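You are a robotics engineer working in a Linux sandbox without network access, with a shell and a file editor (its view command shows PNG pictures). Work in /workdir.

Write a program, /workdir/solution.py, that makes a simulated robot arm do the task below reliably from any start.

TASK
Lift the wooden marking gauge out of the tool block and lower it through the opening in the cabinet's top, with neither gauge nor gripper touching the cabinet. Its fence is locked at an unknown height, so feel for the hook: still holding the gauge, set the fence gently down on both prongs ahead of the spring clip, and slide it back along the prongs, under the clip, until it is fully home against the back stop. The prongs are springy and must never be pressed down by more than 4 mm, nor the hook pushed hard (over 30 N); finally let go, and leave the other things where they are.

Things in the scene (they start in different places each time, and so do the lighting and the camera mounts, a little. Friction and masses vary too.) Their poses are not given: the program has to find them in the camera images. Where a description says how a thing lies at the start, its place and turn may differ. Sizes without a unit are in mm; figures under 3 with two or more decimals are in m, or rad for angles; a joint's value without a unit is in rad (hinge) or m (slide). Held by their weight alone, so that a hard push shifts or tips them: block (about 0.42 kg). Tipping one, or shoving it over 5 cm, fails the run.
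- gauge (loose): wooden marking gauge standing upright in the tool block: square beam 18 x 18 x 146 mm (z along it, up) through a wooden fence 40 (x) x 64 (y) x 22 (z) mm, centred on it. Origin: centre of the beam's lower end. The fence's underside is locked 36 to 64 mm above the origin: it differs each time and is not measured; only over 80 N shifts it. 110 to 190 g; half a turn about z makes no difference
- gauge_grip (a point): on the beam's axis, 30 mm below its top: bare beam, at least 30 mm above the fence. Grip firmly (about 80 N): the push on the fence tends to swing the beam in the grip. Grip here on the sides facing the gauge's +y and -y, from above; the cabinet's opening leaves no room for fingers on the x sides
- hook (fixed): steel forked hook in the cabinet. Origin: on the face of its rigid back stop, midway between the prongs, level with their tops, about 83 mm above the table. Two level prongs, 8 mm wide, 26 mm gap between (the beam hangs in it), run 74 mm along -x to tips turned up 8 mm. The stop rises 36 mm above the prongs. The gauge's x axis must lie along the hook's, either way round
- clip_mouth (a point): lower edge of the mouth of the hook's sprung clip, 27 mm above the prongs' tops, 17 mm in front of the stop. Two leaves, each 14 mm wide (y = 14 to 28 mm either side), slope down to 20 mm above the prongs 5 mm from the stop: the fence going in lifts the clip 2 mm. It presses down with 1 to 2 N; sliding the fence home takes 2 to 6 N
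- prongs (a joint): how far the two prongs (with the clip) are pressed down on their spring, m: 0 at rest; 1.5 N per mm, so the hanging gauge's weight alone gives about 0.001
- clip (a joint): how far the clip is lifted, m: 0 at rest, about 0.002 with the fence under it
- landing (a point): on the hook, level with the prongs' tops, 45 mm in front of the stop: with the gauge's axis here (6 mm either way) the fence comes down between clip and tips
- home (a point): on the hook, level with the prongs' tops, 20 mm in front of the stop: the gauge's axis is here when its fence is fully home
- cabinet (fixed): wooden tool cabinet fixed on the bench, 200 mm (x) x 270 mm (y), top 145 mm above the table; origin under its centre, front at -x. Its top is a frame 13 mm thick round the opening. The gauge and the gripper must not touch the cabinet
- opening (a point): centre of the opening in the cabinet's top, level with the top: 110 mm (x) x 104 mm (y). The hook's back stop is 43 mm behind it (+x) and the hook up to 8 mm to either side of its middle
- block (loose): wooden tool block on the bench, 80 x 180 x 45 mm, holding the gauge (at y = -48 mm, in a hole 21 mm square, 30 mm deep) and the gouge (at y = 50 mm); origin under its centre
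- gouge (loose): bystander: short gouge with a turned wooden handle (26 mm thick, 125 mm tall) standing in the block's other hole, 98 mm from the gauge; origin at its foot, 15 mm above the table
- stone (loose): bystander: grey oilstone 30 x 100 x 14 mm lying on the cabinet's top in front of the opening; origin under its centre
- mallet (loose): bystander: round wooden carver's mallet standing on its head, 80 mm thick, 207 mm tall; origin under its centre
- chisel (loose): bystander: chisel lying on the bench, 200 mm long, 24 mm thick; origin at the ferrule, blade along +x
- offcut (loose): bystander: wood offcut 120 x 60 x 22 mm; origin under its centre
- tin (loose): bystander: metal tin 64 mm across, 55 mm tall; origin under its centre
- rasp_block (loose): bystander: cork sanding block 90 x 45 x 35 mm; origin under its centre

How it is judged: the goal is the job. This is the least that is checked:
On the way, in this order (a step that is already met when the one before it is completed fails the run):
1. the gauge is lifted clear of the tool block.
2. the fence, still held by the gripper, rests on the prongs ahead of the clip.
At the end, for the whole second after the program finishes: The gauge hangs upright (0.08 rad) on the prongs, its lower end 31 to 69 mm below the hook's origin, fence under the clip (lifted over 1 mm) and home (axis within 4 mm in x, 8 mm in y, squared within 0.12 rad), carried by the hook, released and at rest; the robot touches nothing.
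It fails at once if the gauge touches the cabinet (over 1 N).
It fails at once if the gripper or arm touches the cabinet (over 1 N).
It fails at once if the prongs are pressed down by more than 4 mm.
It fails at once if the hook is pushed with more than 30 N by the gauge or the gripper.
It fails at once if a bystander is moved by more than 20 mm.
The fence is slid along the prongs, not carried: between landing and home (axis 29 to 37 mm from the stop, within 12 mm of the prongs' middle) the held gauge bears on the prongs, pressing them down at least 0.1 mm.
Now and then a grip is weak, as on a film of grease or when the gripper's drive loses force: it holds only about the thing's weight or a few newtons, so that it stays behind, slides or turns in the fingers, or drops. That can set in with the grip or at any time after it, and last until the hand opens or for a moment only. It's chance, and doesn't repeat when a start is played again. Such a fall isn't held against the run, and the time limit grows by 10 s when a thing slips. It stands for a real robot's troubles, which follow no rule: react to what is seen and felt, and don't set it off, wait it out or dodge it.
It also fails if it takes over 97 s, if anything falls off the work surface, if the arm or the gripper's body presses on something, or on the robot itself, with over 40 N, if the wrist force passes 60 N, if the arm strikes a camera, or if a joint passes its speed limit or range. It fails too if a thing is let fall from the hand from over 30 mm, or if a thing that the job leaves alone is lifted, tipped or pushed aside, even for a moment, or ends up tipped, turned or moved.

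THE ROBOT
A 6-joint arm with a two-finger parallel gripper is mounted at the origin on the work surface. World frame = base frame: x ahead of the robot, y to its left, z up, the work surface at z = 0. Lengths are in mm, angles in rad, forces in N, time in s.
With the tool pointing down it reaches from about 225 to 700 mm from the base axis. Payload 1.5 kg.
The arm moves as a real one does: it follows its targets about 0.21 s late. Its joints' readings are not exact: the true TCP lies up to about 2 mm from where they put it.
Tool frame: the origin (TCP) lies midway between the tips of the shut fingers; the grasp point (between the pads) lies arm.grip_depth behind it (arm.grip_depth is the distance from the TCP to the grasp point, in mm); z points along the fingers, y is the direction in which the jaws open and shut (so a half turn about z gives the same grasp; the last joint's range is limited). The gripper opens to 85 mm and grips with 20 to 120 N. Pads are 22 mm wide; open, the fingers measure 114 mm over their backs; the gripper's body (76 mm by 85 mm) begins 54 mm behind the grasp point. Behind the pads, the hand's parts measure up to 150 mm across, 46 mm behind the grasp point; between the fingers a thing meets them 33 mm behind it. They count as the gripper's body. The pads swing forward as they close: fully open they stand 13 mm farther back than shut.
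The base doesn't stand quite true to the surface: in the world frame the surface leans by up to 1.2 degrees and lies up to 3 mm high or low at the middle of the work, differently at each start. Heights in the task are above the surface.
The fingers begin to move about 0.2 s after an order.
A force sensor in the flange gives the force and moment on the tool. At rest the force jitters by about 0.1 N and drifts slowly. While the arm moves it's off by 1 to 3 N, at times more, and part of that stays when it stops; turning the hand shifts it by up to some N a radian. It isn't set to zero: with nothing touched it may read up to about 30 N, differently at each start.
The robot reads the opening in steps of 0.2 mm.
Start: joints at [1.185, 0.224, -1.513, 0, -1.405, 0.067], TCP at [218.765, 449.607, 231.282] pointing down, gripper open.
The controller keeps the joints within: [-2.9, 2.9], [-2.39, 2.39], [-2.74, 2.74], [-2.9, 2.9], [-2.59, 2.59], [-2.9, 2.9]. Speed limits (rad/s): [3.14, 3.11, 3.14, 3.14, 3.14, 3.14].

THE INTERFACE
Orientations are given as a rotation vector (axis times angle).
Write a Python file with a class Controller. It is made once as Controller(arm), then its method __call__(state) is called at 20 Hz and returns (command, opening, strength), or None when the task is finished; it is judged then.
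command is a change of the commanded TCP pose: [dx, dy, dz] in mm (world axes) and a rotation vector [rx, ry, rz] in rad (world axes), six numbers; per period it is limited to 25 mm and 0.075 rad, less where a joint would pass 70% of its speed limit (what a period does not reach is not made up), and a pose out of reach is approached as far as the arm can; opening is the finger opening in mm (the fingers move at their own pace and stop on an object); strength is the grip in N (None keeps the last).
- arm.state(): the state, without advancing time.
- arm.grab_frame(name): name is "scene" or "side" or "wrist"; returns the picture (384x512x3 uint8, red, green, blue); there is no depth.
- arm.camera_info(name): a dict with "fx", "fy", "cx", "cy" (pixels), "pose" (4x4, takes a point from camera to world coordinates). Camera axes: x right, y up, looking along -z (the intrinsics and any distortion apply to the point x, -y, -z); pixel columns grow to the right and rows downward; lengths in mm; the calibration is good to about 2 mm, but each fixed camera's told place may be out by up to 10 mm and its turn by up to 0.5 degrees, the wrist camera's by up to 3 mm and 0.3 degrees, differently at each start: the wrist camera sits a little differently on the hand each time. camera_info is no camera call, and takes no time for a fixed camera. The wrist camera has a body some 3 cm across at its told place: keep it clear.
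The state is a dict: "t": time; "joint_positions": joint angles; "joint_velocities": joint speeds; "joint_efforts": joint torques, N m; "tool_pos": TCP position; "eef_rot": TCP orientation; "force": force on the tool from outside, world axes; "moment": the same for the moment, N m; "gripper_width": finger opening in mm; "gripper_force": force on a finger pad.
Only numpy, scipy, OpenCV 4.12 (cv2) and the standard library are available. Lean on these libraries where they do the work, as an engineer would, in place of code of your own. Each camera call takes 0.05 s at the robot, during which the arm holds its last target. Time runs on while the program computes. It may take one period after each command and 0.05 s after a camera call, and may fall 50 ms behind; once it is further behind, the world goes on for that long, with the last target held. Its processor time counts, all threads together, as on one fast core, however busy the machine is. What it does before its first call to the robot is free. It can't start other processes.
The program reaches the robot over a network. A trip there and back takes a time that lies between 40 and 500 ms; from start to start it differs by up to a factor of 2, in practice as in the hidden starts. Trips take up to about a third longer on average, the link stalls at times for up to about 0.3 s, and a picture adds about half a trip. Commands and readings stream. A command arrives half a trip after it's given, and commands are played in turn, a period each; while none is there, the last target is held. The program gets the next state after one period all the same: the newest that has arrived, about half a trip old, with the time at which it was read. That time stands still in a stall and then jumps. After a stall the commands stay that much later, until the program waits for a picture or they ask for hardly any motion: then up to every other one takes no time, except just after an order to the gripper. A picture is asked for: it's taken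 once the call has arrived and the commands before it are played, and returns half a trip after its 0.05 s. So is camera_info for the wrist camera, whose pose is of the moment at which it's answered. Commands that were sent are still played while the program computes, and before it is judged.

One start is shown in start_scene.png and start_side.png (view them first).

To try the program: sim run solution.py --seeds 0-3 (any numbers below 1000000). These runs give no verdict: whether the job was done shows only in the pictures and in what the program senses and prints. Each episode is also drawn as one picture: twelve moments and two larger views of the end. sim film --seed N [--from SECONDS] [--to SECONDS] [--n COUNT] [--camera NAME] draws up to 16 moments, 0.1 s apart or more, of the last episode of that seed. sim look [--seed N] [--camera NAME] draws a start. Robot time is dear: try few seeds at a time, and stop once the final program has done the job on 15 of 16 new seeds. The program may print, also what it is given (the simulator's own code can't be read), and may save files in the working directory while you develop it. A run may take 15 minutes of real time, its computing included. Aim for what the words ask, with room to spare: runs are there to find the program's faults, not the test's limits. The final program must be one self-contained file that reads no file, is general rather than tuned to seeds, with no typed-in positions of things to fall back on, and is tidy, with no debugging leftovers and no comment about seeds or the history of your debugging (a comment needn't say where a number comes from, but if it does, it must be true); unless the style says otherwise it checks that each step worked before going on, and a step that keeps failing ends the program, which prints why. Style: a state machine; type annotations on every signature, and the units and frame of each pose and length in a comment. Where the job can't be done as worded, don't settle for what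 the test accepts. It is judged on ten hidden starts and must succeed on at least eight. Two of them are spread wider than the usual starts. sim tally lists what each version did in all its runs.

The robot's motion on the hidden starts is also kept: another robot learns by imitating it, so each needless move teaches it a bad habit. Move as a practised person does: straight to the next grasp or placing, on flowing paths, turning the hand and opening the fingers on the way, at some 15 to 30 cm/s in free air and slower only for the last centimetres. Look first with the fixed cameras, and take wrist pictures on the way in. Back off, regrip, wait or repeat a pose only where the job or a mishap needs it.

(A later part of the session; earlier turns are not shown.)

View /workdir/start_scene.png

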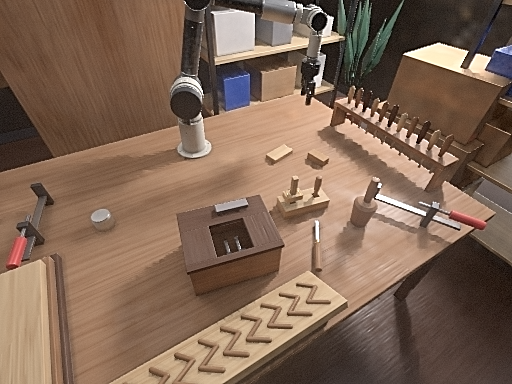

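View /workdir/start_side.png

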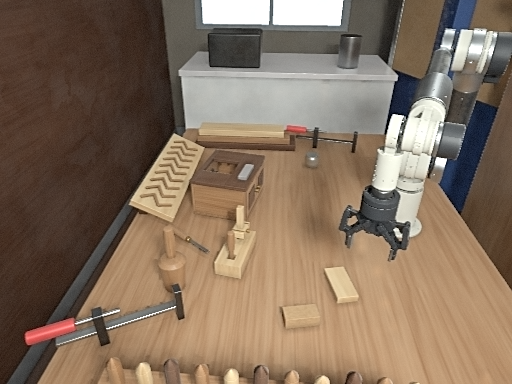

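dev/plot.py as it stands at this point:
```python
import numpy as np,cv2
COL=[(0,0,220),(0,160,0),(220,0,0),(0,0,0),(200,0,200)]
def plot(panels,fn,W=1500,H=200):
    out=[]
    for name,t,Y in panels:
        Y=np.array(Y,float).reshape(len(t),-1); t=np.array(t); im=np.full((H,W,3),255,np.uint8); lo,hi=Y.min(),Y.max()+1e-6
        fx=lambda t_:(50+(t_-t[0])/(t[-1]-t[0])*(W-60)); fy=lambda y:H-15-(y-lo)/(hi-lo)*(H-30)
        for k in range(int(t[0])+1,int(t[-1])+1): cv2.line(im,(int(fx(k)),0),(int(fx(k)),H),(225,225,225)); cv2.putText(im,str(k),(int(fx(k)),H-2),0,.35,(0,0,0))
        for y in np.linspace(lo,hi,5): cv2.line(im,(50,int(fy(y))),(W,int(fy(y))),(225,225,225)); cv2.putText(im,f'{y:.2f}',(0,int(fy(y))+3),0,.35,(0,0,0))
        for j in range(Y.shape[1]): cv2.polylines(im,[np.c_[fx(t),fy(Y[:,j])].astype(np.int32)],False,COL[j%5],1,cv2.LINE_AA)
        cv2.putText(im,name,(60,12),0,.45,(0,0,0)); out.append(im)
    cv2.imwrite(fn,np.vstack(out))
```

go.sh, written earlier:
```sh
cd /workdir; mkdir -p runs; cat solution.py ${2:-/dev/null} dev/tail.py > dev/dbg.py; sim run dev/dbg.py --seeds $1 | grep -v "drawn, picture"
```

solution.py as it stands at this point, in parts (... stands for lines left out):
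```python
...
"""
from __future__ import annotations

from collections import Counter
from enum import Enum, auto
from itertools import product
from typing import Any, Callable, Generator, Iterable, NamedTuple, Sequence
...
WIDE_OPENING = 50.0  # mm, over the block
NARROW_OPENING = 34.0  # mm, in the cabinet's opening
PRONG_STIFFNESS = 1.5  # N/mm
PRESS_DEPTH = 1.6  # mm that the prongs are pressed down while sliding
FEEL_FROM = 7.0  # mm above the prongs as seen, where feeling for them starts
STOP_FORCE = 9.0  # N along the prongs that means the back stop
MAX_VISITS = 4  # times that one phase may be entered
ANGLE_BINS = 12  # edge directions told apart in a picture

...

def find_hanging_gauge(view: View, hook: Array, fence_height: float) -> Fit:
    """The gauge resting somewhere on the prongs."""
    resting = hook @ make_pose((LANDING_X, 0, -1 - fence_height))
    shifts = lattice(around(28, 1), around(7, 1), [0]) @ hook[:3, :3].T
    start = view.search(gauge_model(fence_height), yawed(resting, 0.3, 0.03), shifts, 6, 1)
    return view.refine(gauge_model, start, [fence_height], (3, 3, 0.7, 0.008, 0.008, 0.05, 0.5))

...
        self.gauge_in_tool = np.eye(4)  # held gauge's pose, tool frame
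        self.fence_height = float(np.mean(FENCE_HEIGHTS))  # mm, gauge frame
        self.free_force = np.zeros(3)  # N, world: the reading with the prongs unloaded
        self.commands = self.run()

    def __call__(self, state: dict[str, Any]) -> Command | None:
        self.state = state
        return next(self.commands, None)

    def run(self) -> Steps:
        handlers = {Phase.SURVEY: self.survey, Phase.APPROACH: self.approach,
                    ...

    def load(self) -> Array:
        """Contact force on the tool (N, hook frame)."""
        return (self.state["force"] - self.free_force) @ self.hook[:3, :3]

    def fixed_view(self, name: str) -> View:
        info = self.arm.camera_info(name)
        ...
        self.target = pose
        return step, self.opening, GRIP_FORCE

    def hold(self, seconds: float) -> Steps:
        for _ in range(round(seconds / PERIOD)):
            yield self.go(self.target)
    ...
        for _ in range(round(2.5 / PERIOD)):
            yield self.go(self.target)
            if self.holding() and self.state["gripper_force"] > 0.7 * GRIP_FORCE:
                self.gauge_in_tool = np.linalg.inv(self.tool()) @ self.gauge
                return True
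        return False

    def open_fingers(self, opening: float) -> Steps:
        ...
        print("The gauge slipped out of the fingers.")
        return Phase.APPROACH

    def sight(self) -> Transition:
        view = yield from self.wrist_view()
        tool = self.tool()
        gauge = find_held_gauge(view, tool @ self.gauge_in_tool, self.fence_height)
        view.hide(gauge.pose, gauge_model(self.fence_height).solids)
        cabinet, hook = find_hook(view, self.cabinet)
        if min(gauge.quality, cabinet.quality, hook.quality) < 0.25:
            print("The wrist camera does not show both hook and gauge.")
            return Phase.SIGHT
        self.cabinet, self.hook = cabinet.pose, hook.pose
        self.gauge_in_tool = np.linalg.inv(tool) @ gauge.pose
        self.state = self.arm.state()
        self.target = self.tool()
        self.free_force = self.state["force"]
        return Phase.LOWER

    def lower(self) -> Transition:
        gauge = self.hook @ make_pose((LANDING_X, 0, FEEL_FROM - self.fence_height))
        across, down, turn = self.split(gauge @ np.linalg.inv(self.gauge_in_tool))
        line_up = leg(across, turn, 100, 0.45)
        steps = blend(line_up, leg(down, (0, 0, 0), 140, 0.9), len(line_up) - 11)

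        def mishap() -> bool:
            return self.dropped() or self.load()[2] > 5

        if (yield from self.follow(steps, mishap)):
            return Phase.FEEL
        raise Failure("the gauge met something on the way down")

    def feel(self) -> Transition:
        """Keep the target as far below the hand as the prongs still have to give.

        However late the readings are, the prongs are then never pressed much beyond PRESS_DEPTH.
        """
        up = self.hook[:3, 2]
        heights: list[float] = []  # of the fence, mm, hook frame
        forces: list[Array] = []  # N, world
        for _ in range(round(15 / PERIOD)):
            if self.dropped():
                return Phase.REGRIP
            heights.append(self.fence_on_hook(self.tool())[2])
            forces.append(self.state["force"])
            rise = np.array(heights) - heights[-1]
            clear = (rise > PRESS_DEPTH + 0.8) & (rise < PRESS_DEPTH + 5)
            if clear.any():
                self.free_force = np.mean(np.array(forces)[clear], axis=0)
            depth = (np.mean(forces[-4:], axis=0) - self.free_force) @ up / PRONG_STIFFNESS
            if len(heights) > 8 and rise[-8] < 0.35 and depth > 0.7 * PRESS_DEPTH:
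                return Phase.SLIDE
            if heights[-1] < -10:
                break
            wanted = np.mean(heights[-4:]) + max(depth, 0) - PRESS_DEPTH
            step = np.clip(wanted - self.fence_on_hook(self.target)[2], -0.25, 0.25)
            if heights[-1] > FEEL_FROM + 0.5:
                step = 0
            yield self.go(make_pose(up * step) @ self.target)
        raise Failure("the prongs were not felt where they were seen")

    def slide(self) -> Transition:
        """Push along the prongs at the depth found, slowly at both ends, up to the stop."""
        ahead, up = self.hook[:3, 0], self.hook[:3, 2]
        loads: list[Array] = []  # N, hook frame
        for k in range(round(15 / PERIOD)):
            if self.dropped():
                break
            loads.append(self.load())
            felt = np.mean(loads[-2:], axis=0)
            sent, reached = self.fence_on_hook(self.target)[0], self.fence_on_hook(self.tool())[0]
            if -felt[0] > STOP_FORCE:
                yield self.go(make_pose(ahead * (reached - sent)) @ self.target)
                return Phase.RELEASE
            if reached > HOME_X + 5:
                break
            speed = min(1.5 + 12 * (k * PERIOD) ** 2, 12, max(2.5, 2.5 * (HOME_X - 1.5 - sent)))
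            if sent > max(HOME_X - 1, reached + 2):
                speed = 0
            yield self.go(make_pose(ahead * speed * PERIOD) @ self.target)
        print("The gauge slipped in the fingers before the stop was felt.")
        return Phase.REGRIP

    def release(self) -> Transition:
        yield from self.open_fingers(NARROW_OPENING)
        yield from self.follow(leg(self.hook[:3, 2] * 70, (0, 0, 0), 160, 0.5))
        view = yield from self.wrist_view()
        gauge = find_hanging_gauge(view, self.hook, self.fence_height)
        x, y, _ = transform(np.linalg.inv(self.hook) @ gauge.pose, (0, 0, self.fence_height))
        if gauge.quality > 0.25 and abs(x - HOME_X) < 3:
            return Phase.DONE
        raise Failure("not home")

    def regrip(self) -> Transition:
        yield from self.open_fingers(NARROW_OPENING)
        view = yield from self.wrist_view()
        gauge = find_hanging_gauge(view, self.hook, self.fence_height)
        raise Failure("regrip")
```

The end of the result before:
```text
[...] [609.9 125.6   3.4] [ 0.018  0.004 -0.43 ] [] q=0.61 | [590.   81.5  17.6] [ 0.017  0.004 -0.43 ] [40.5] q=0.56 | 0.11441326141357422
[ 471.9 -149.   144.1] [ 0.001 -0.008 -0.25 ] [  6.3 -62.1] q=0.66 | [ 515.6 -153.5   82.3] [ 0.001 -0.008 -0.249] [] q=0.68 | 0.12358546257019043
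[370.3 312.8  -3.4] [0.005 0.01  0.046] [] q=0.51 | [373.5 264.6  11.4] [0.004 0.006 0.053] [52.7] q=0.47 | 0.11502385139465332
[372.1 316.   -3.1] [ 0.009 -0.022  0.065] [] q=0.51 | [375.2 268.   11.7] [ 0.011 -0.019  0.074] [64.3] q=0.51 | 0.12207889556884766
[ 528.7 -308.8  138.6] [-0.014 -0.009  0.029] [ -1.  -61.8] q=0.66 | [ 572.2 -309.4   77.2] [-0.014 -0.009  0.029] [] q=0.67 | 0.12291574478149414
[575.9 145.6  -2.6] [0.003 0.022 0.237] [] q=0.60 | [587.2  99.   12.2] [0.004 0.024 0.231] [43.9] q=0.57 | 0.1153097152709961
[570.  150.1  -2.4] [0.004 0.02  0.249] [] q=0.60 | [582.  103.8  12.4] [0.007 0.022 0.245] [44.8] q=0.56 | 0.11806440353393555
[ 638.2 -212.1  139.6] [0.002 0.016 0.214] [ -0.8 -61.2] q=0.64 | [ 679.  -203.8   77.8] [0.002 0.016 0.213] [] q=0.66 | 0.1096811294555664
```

```bash
cd /workdir; bash dev/go.sh 0-1; ls pics | tail -5
```

```text
seed 0: ran (32.77 s, 0.74 s of it while the program computed)
  peaks (forces smoothed over 0.04 s; joint_speed as a share of its limit): {'wrist_N': 8.74, 'joint_speed': 0.19}
  printed:
      on_bench 0.23s [ 462. -136.  145.] [ 0.    0.   -0.28] [] q=0.61 |
      on_bench 0.16s [606. 128.   0.] [ 0.    0.   -0.42] [] q=0.55 |
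    /workdir/runs/1799222141550430.pkl
      gauge_in_block 0.12s [610.7 125.3   3.4] [ 0.015  0.002 -0.432] [] q=0.62 | [590.7  81.   17.7] [ 0.013  0.001 -0.427] [40.1] q=0.60 |
      held_gauge 0.05s [ 447.5 -132.   187.9] [ 0.001 -0.004 -0.278] [40.1] q=0.59 |
      hook 0.10s [ 471.4 -149.5  144. ] [ 0.002 -0.007 -0.249] [  6.2 -61.6] q=0.64 | [ 515.3 -154.    82.7] [ 0.002 -0.007 -0.249] [] q=0.69 |
    The gauge slipped in the fingers before the stop was felt.
      hanging_gauge 0.04s [ 489.9 -145.7   40.8] [ 0.012 -0.001 -0.247] [40.1] q=0.35 |
    Stopped in REGRIP: regrip.
    survey@0.0 approach@1.3 grasp@4.5 carry@6.5 sight@8.8 lower@9.7 feel@11.7 slide@15.0 regrip@30.0
seed 1: ran (32.74 s, 0.72 s of it while the program computed)
  peaks (forces smoothed over 0.04 s; joint_speed as a share of its limit): {'wrist_N': 8.53, 'joint_speed': 0.18}
  printed:
      on_bench 0.24s [ 646. -216.  145.] [0.   0.   0.28] [] q=0.60 |
      on_bench 0.16s [574. 144.   0.] [0.   0.   0.28] [] q=0.60 |
    /workdir/runs/1799222141550712.pkl
      gauge_in_block 0.11s [570.7 149.9  -2.2] [0.003 0.019 0.249] [] q=0.60 | [582.5 103.5  12.8] [0.005 0.02  0.25 ] [44.3] q=0.60 |
      held_gauge 0.05s [ 630.8 -218.1  186.2] [-0.001  0.002  0.277] [44.4] q=0.67 |
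      hook 0.10s [ 637.7 -212.6  139.9] [-0.002  0.019  0.217] [ -1.2 -61.6] q=0.64 | [ 678.6 -204.5   77.4] [-0.002  0.02   0.217] [] q=0.64 |
    The gauge slipped in the fingers before the stop was felt.
      hanging_gauge 0.04s [ 657.3 -207.2   32.6] [0.006 0.019 0.103] [44.3] q=0.39 |
    Stopped in REGRIP: regrip.
    survey@0.0 approach@1.1 grasp@4.1 carry@6.1 sight@8.6 lower@9.4 feel@11.4 slide@15.2 regrip@30.2
2 run
m_side1.png
p.png
r.png
w.png
z.png
```

```bash
cd /workdir; cat > dev/show.py <<'E'
import sys,pickle,glob,numpy as np,cv2; sys.path.insert(0,'/workdir'); sys.path.insert(0,'/workdir/dev')
from plot import plot
from solution import *
n=int(sys.argv[1]); fs=sorted(glob.glob('/workdir/runs/*.pkl'))[-n:] if n<1000 else [f'/workdir/runs/{n}.pkl']
pan=[];rows=[]
for f in fs:
    d=pickle.load(open(f,'rb')); ph={}
    for p in d['ph']: ph.setdefault(p[0],p[2])
    L=d['log'][ph.get('feel',10)-10:][:int(sys.argv[2]) if len(sys.argv)>2 else 260]; t=[l['st']['t'] for l in L]
    pan+=[('load '+f,t,[l['load'] for l in L]),('z read/cmd,y',t,np.clip([[l['f'][2],l['fc'][2],l['f'][1]] for l in L],-9,9)),('x',t,[[l['f'][0],l['fc'][0]] for l in L])]
    ims=[v[0][...,::-1] for v in d['views'][2:6]]; rows.append(np.hstack(ims+[ims[0]*0]*(4-len(ims))))
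plot(pan,'/workdir/pics/p.png',H=190); cv2.imwrite('/workdir/pics/w.png',np.vstack(rows))
E
python3 dev/show.py 2; ls pics
```

View /workdir/pics/p.png

View /workdir/pics/w.png

```text
c0.png
c1.png
film_28_0.png
film_28_1.png
film_28_2.png
film_28_3.png
film_30_0.png
film_30_1.png
look_1.png
look_2.png
look_3.png
look_4.png
m_scene0.png
m_scene1.png
m_side0.png
m_side1.png
p.png
r.png
w.png
z.png
```

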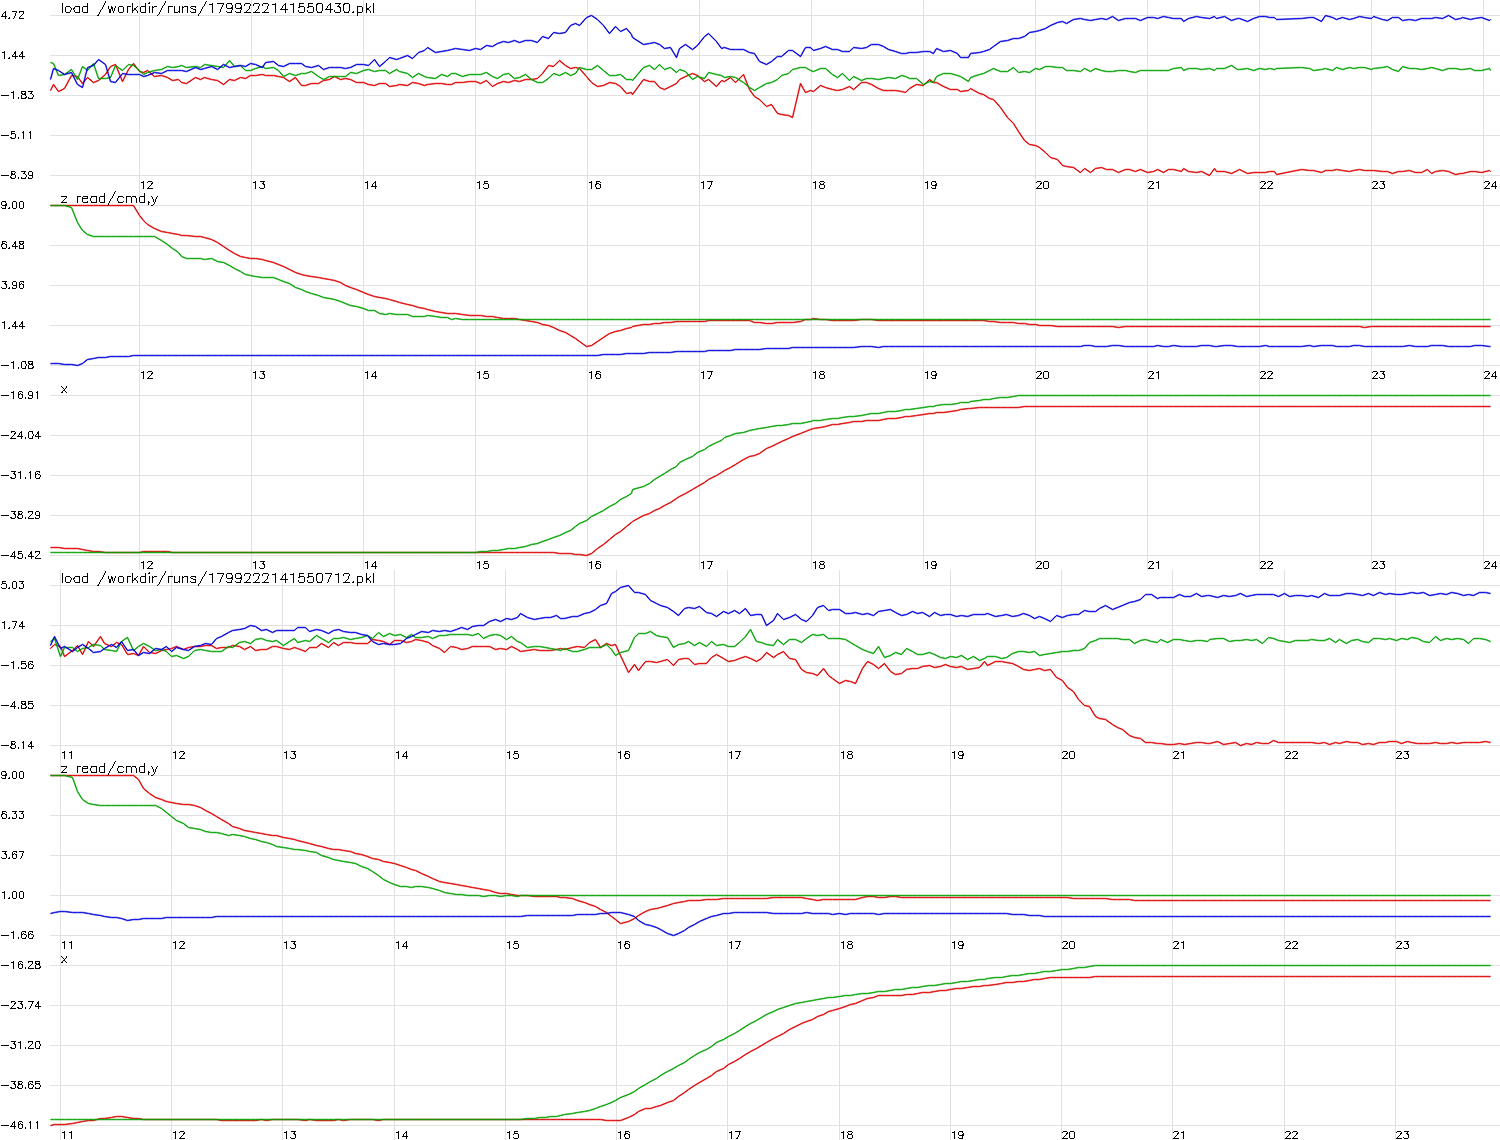

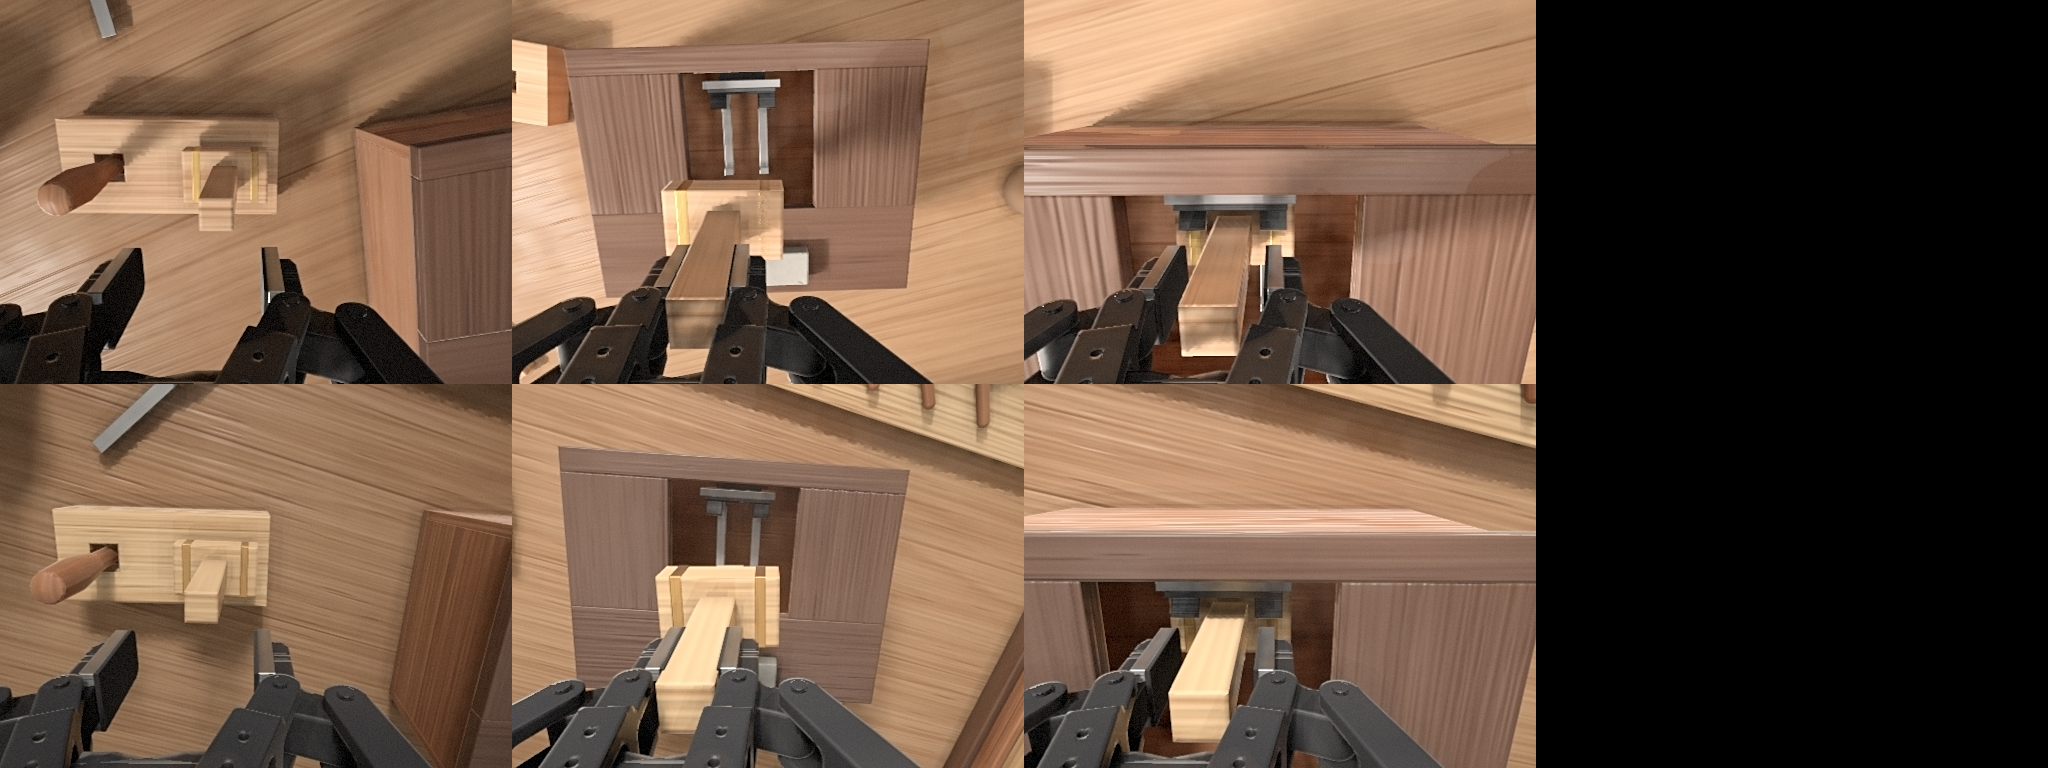

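```bash
cd /workdir; cat > dev/ed1.py <<'E'
s=open('/workdir/solution.py').read()
def rep(a,b):
    global s
    assert s.count(a)==1,a
    s=s.replace(a,b)
rep('''PRESS_DEPTH = 1.6  # mm that the prongs are pressed down while sliding
FEEL_FROM = 7.0  # mm above the prongs as seen, where feeling for them starts
STOP_FORCE = 9.0  # N along the prongs that means the back stop
''','''PRESS_DEPTH = 1.8  # mm that the prongs are pressed down while sliding
FEEL_FROM = 8.0  # mm above the prongs as seen, where feeling for them starts
FEEL_SLOPE = 0.7  # mm towards the stop for each mm down while feeling
GAUGE_WEIGHT = 1.5  # N, middle of its range
STOP_FORCE = 7.0  # N along the prongs that, near home, means the back stop
JAM_FORCE = 13.0  # N along the prongs at which pushing ends wherever the fence is
''')
rep("from collections import Counter\n","from collections import Counter, deque\n")
rep('''        self.commands = self.run()
''','''        self.forces: deque[Array] = deque(maxlen=3)  # N, world: the latest readings
        self.track: list[Array] = []  # fence's x, z (mm, hook frame), force read (N, world)
        self.slipped = False  # whether the gauge has moved in the present grip
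        self.commands = self.run()
''')
rep('''        self.state = state
        return next''','''        self.state = state
        self.forces.append(state["force"])
        return next''')
rep('''        return (self.state["force"] - self.free_force) @ self.hook[:3, :3]
''','''        return (np.mean(self.forces, axis=0) - self.free_force) @ self.hook[:3, :3]

    def note_contact(self) -> Array:
        """Add this period's reading to the track, and return the whole track."""
        self.track.append(np.r_[self.fence_on_hook(self.tool())[[0, 2]], self.state["force"]])
        return np.array(self.track)

    def prong_depth(self, track: Array) -> float:
        """Mean depth (mm) to which the prongs were pressed over a stretch of the track."""
        force = (track[:, 2:].mean(0) - self.free_force) @ self.hook[:3, 2]
        return max(float(force) / PRONG_STIFFNESS, 0.0)

    def height_error(self, track: Array, depth: float) -> float:
        """How far (mm) the target has to rise for the prongs to be pressed down by `depth` mm.

        Height and force are read at the same moment, so this is right however late they come.
        """
        wanted = track[:, 1].mean() + self.prong_depth(track) - depth
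        return wanted - self.fence_on_hook(self.target)[2]
''')
rep('''    def hold(self, seconds''','''    def nudge(self, ahead: float, up: float) -> Command:
        """The command that moves the TCP along the hook's x and z axes (mm)."""
        return self.go(make_pose(self.hook[:3, :3] @ (ahead, 0, up)) @ self.target)

    def hold(self, seconds''')
rep('''                self.gauge_in_tool = np.linalg.inv(self.tool()) @ self.gauge
''','''                self.gauge_in_tool = np.linalg.inv(self.tool()) @ self.gauge
                self.slipped = False
''')
rep('''    resting = hook @ make_pose((LANDING_X, 0, -1 - fence_height))
''','''    view.hide(hook, np.array([box(0, 30, -60, 60, 22, 36), box(-17, 0, 13, 30, 22, 28),
                              box(-17, 0, -30, -13, 22, 28)]))
    resting = hook @ make_pose((LANDING_X, 0, -1 - fence_height))
''')
rep("yawed(resting, 0.3, 0.03)","yawed(resting, 0.24, 0.03)")
i=s.index('    def sight(self)')
s=s[:i]+'''    def sight(self) -> Transition:
        view = yield from self.wrist_view()
        if self.dropped():
            print("The gauge slipped out of the fingers.")
            return Phase.REGRIP
        tool = self.tool()
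        expected = tool @ self.gauge_in_tool
        gauge = find_held_gauge(view, expected, self.fence_height)
        view.hide(gauge.pose, gauge_model(self.fence_height).solids)
        cabinet, hook = find_hook(view, self.cabinet)
        if min(gauge.quality, cabinet.quality, hook.quality) < 0.25:
            print("The wrist camera does not show both hook and gauge.")
            return Phase.SIGHT
        if (expected[2, 3] - gauge.pose[2, 3] > 6
                or abs(turn_between(expected, gauge.pose) @ expected[:3, 1]) > 0.08):
            print("The gauge has moved in the fingers; it will be gripped afresh on the prongs.")
            self.slipped = True
        self.cabinet, self.hook = cabinet.pose, hook.pose
        self.gauge_in_tool = np.linalg.inv(tool) @ gauge.pose
        self.state = self.arm.state()
        self.target = self.tool()
        self.free_force = self.state["force"]
        return Phase.LOWER

    def lower(self) -> Transition:
        height = FEEL_FROM + (6 if self.slipped else 0)  # mm, hook frame
        gauge = self.hook @ make_pose((LANDING_X - 2.5, 0, height - self.fence_height))
        across, down, turn = self.split(gauge @ np.linalg.inv(self.gauge_in_tool))
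        line_up = leg(across, turn, 100, 0.45)
        steps = blend(line_up, leg(down, (0, 0, 0), 140, 0.9), len(line_up) - 11)

        def mishap() -> bool:
            return self.dropped() or self.load()[2] > 5

        if (yield from self.follow(steps, mishap)):
            return Phase.FEEL
        if self.dropped():
            print("The gauge slipped out of the fingers.")
            return Phase.REGRIP
        print("The gauge met something on the way down.")
        return Phase.CARRY

    def feel(self) -> Transition:
        """Creep down, the target never farther below the hand than the prongs may still give.

        The way down slants towards the stop. The elbow then reverses in free air, rather than
        at the start of the slide, where its sticking would dip the hand into the prongs.
        """
        self.track = []
        start = self.fence_on_hook(self.target)[2]  # mm, hook frame
        for _ in range(round(20 / PERIOD)):
            if self.dropped():
                break
            if not self.track and self.fence_on_hook(self.tool())[2] > start + 2:
                yield self.go(self.target)
                continue
            track = self.note_contact()
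            above = track[:, 1] - track[-1, 1]  # mm over the present height
            clear = (above > PRESS_DEPTH + 0.7) & (above < PRESS_DEPTH + 5)
            if clear.any():
                self.free_force = track[clear, 2:].mean(0)
            depth = self.prong_depth(track[-4:])
            if len(track) > 8 and above[-8] < 0.5 and depth > 0.8 * PRESS_DEPTH:
                return Phase.REGRIP if self.slipped else Phase.SLIDE
            if track[-1, 1] < -6:
                break
            rise = np.clip(self.height_error(track[-4:], PRESS_DEPTH), -0.15, 0.25)
            x, _, z = self.fence_on_hook(self.target)
            slant = min(LANDING_X - 2.5 + FEEL_SLOPE * (FEEL_FROM - z), LANDING_X + 4)
            yield self.nudge(max(slant - x, 0), rise)
        print("The prongs were not felt through this grip.")
        return Phase.REGRIP

    def slide(self) -> Transition:
        """Push along the prongs, bearing on them lightly, until the stop is felt."""
        speed = 1.2  # mm/s
        for _ in range(round(15 / PERIOD)):
            track = self.note_contact()
            sent, reached = self.fence_on_hook(self.target)[0], track[-1, 0]  # mm, hook frame
            push = -self.load()[0]
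            if push > (STOP_FORCE if reached > HOME_X - 2.5 else JAM_FORCE):
                yield self.nudge(reached - sent, 0)
                return Phase.RELEASE
            if self.dropped() or reached > HOME_X + 5:
                break
            under_way = reached - track[:, 0].min() > 0.7
            limit = 9 if sent < HOME_X - 6 else 4.5
            speed = min(speed + 0.5, limit) if under_way else speed
            depth = PRESS_DEPTH if under_way and reached < HOME_X - 7 else 1.2
            rise = np.clip(self.height_error(track[-12:], depth), -0.04, 0.08)
            if push > 3 and reached > HOME_X - 2.5:
                rise = 0  # friction on the stop would pass for pressure on the prongs
            elif self.prong_depth(track[-3:]) > PRESS_DEPTH + 1:
                speed, rise = 1.2, max(rise, 0.08)
            held_back = sent > max(HOME_X, reached + 4)
            yield self.nudge(0 if held_back else speed * PERIOD, rise)
        print("The gauge gave way in the fingers before the stop was felt.")
        return Phase.REGRIP

    def release(self) -> Transition:
        yield from self.open_fingers(NARROW_OPENING)
        yield from self.follow(leg(self.hook[:3, 2] * 70, (0, 0, 0), 160, 0.5))
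        view = yield from self.wrist_view()
        gauge = find_hanging_gauge(view, self.hook, self.fence_height)
        x = transform(np.linalg.inv(self.hook) @ gauge.pose, (0, 0, self.fence_height))[0]
        if gauge.quality > 0.25 and x > HOME_X - 3:
            return Phase.DONE
        print("The gauge is not seen at home.")
        return Phase.REGRIP

    def regrip(self) -> Transition:
        yield from self.open_fingers(NARROW_OPENING)
        view = yield from self.wrist_view()
        gauge = find_hanging_gauge(view, self.hook, self.fence_height)
        if gauge.quality < 0.25:
            print("The gauge is not seen on the prongs.")
            return Phase.REGRIP
        self.gauge = gauge.pose
        if not (yield from self.reach_for_gauge()):
            raise Failure("the hand met something on its way to the hanging gauge")
        yield from self.hold(0.5)
        unloaded = np.mean(self.forces, axis=0) - GAUGE_WEIGHT * self.hook[:3, 2]
        if not (yield from self.close_fingers()):
            print("No firm grip on the beam.")
            return Phase.REGRIP
        self.free_force, self.track = unloaded, []
        return Phase.SLIDE
'''
open('/workdir/solution.py','w').write(s)
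E
python3 dev/ed1.py; bash dev/go.sh 2-5; python3 dev/show.py 4
```

View /workdir/pics/p.png

View /workdir/pics/w.png

```text
seed 2: ran (23.05 s, 0.82 s of it while the program computed)
  peaks (forces smoothed over 0.04 s; joint_speed as a share of its limit): {'wrist_N': 10.05, 'joint_speed': 0.19}
  printed:
      on_bench 0.34s [ 446. -160.  145.] [ 0.    0.   -0.14] [] q=0.58 |
      on_bench 0.23s [502. 136.   0.] [0.   0.   0.14] [] q=0.59 |
    /workdir/runs/1799222276596597.pkl
      gauge_in_block 0.13s [491.9 132.   -0.1] [-0.002  0.004  0.139] [] q=0.45 | [498.2  83.3  14.9] [-0.009  0.007  0.155] [49.3] q=0.54 |
      held_gauge 0.06s [ 430.2 -157.8  186.7] [ 0.001  0.003 -0.14 ] [49.3] q=0.67 |
      hook 0.11s [ 434.1 -177.3  138.7] [ 0.002 -0.006 -0.221] [  3.1 -61.8] q=0.60 | [ 477.  -183.6   77.1] [ 0.002 -0.006 -0.22 ] [] q=0.66 |
      hanging_gauge 0.04s [ 458.1 -178.8   27.1] [ 0.009 -0.012 -0.219] [49.3] q=0.54 |
    Done: the gauge hangs at home on the hook.
    survey@0.0 approach@1.1 grasp@4.0 carry@6.0 sight@8.3 lower@9.1 feel@11.0 slide@15.3 release@19.6
seed 3: ran (24.15 s, 0.82 s of it while the program computed)
  peaks (forces smoothed over 0.04 s; joint_speed as a share of its limit): {'wrist_N': 10.49, 'joint_speed': 0.21}
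  printed:
      on_bench 0.31s [ 534. -304.  145.] [ 0.  0. -0.] [] q=0.57 |
      on_bench 0.20s [374. 312.   0.] [0.   0.   0.14] [] q=0.55 |
    /workdir/runs/1799222276441923.pkl
      gauge_in_block 0.14s [372.2 315.6  -3.4] [ 0.007 -0.017  0.063] [] q=0.52 | [375.5 267.7  11.5] [ 0.01  -0.019  0.08 ] [63.7] q=0.54 |
      held_gauge 0.06s [ 516.6 -304.5  188.2] [-0.002  0.026 -0.001] [63.7] q=0.65 |
      hook 0.13s [ 528.5 -308.9  139.2] [-0.016 -0.009  0.029] [ -1.1 -61.9] q=0.66 | [ 571.8 -309.7   77.7] [-0.015 -0.009  0.029] [] q=0.65 |
      hanging_gauge 0.04s [ 550.3 -310.1   12.6] [-0.006 -0.009 -0.007] [63.7] q=0.47 |
    Done: the gauge hangs at home on the hook.
    survey@0.0 approach@1.5 grasp@3.8 carry@6.0 sight@9.6 lower@10.6 feel@12.6 slide@15.7 release@20.4
seed 4: ran (22.21 s, 0.73 s of it while the program computed)
  peaks (forces smoothed over 0.04 s; joint_speed as a share of its limit): {'wrist_N': 11.58, 'joint_speed': 0.31}
  printed:
      on_bench 0.27s [ 598. -120.  145.] [ 0.    0.   -0.14] [] q=0.57 |
      on_bench 0.19s [638. 320.   0.] [0.   0.   0.28] [] q=0.58 |
    /workdir/runs/1799222276622955.pkl
      gauge_in_block 0.14s [640.  320.2  -4. ] [-0.002  0.017  0.249] [] q=0.60 | [652.3 273.4  11.1] [-0.002  0.015  0.276] [62.] q=0.53 |
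      held_gauge 0.06s [ 581.4 -117.1  188.7] [ 0.003  0.023 -0.137] [62.] q=0.63 |
      hook 0.13s [ 605.4 -124.1  139.2] [ 0.013 -0.006 -0.218] [ -1.9 -61.8] q=0.58 | [ 647.5 -134.6   77.6] [ 0.013 -0.006 -0.219] [] q=0.64 |
      hanging_gauge 0.04s [ 625.8 -129.9   14.2] [ 0.007 -0.008 -0.169] [61.8] q=0.45 |
    Done: the gauge hangs at home on the hook.
    survey@0.0 approach@1.1 grasp@4.3 carry@6.3 sight@9.1 lower@9.9 feel@12.1 slide@13.7 release@18.7
seed 5: ran (57.5 s, 0.9 s of it while the program computed)
  peaks (forces smoothed over 0.04 s; joint_speed as a share of its limit): {'wrist_N': 15.79, 'joint_speed': 0.18}
  printed:
      on_bench 0.33s [470. -64. 145.] [ 0.    0.   -0.14] [] q=0.62 |
      on_bench 0.25s [502. 208.   0.] [0.   0.   0.42] [] q=0.58 |
    /workdir/runs/1799222276456146.pkl
      gauge_in_block 0.14s [504.3 210.    0. ] [ 0.016 -0.004  0.413] [] q=0.63 | [523.8 166.2  14.5] [ 0.018 -0.006  0.407] [43.6] q=0.53 |
      held_gauge 0.06s [457.1 -62.8 187.5] [ 0.001 -0.013 -0.141] [43.6] q=0.62 |
      hook 0.12s [472.2 -64.  139.9] [ 0.004  0.012 -0.123] [ -2.1 -61.8] q=0.62 | [513.7 -70.9  77.6] [ 0.004  0.012 -0.123] [] q=0.68 |
    The gauge gave way in the fingers before the stop was felt.
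      hanging_gauge 0.04s [478.2 -64.4  33.6] [ 0.004  0.009 -0.259] [43.6] q=0.38 |
    The gauge gave way in the fingers before the stop was felt.
      hanging_gauge 0.04s [490.8 -66.7  33.5] [ 0.01   0.002 -0.093] [43.5] q=0.48 |
    The gauge gave way in the fingers before the stop was felt.
      hanging_gauge 0.04s [486.3 -66.9  33.4] [ 0.006  0.01  -0.175] [43.6] q=0.45 |
      hanging_gauge 0.04s [492.4 -67.8  33.5] [ 0.015  0.005 -0.084] [43.7] q=0.55 |
    Done: the gauge hangs at home on the hook.
    survey@0.0 approach@1.5 grasp@4.4 carry@6.5 sight@8.7 lower@9.7 feel@11.6 slide@15.6 regrip@20.6 slide@24.0 regrip@39.0 slide@42.5 regrip@46.0 slide@49.3 release@53.5
4 run
```

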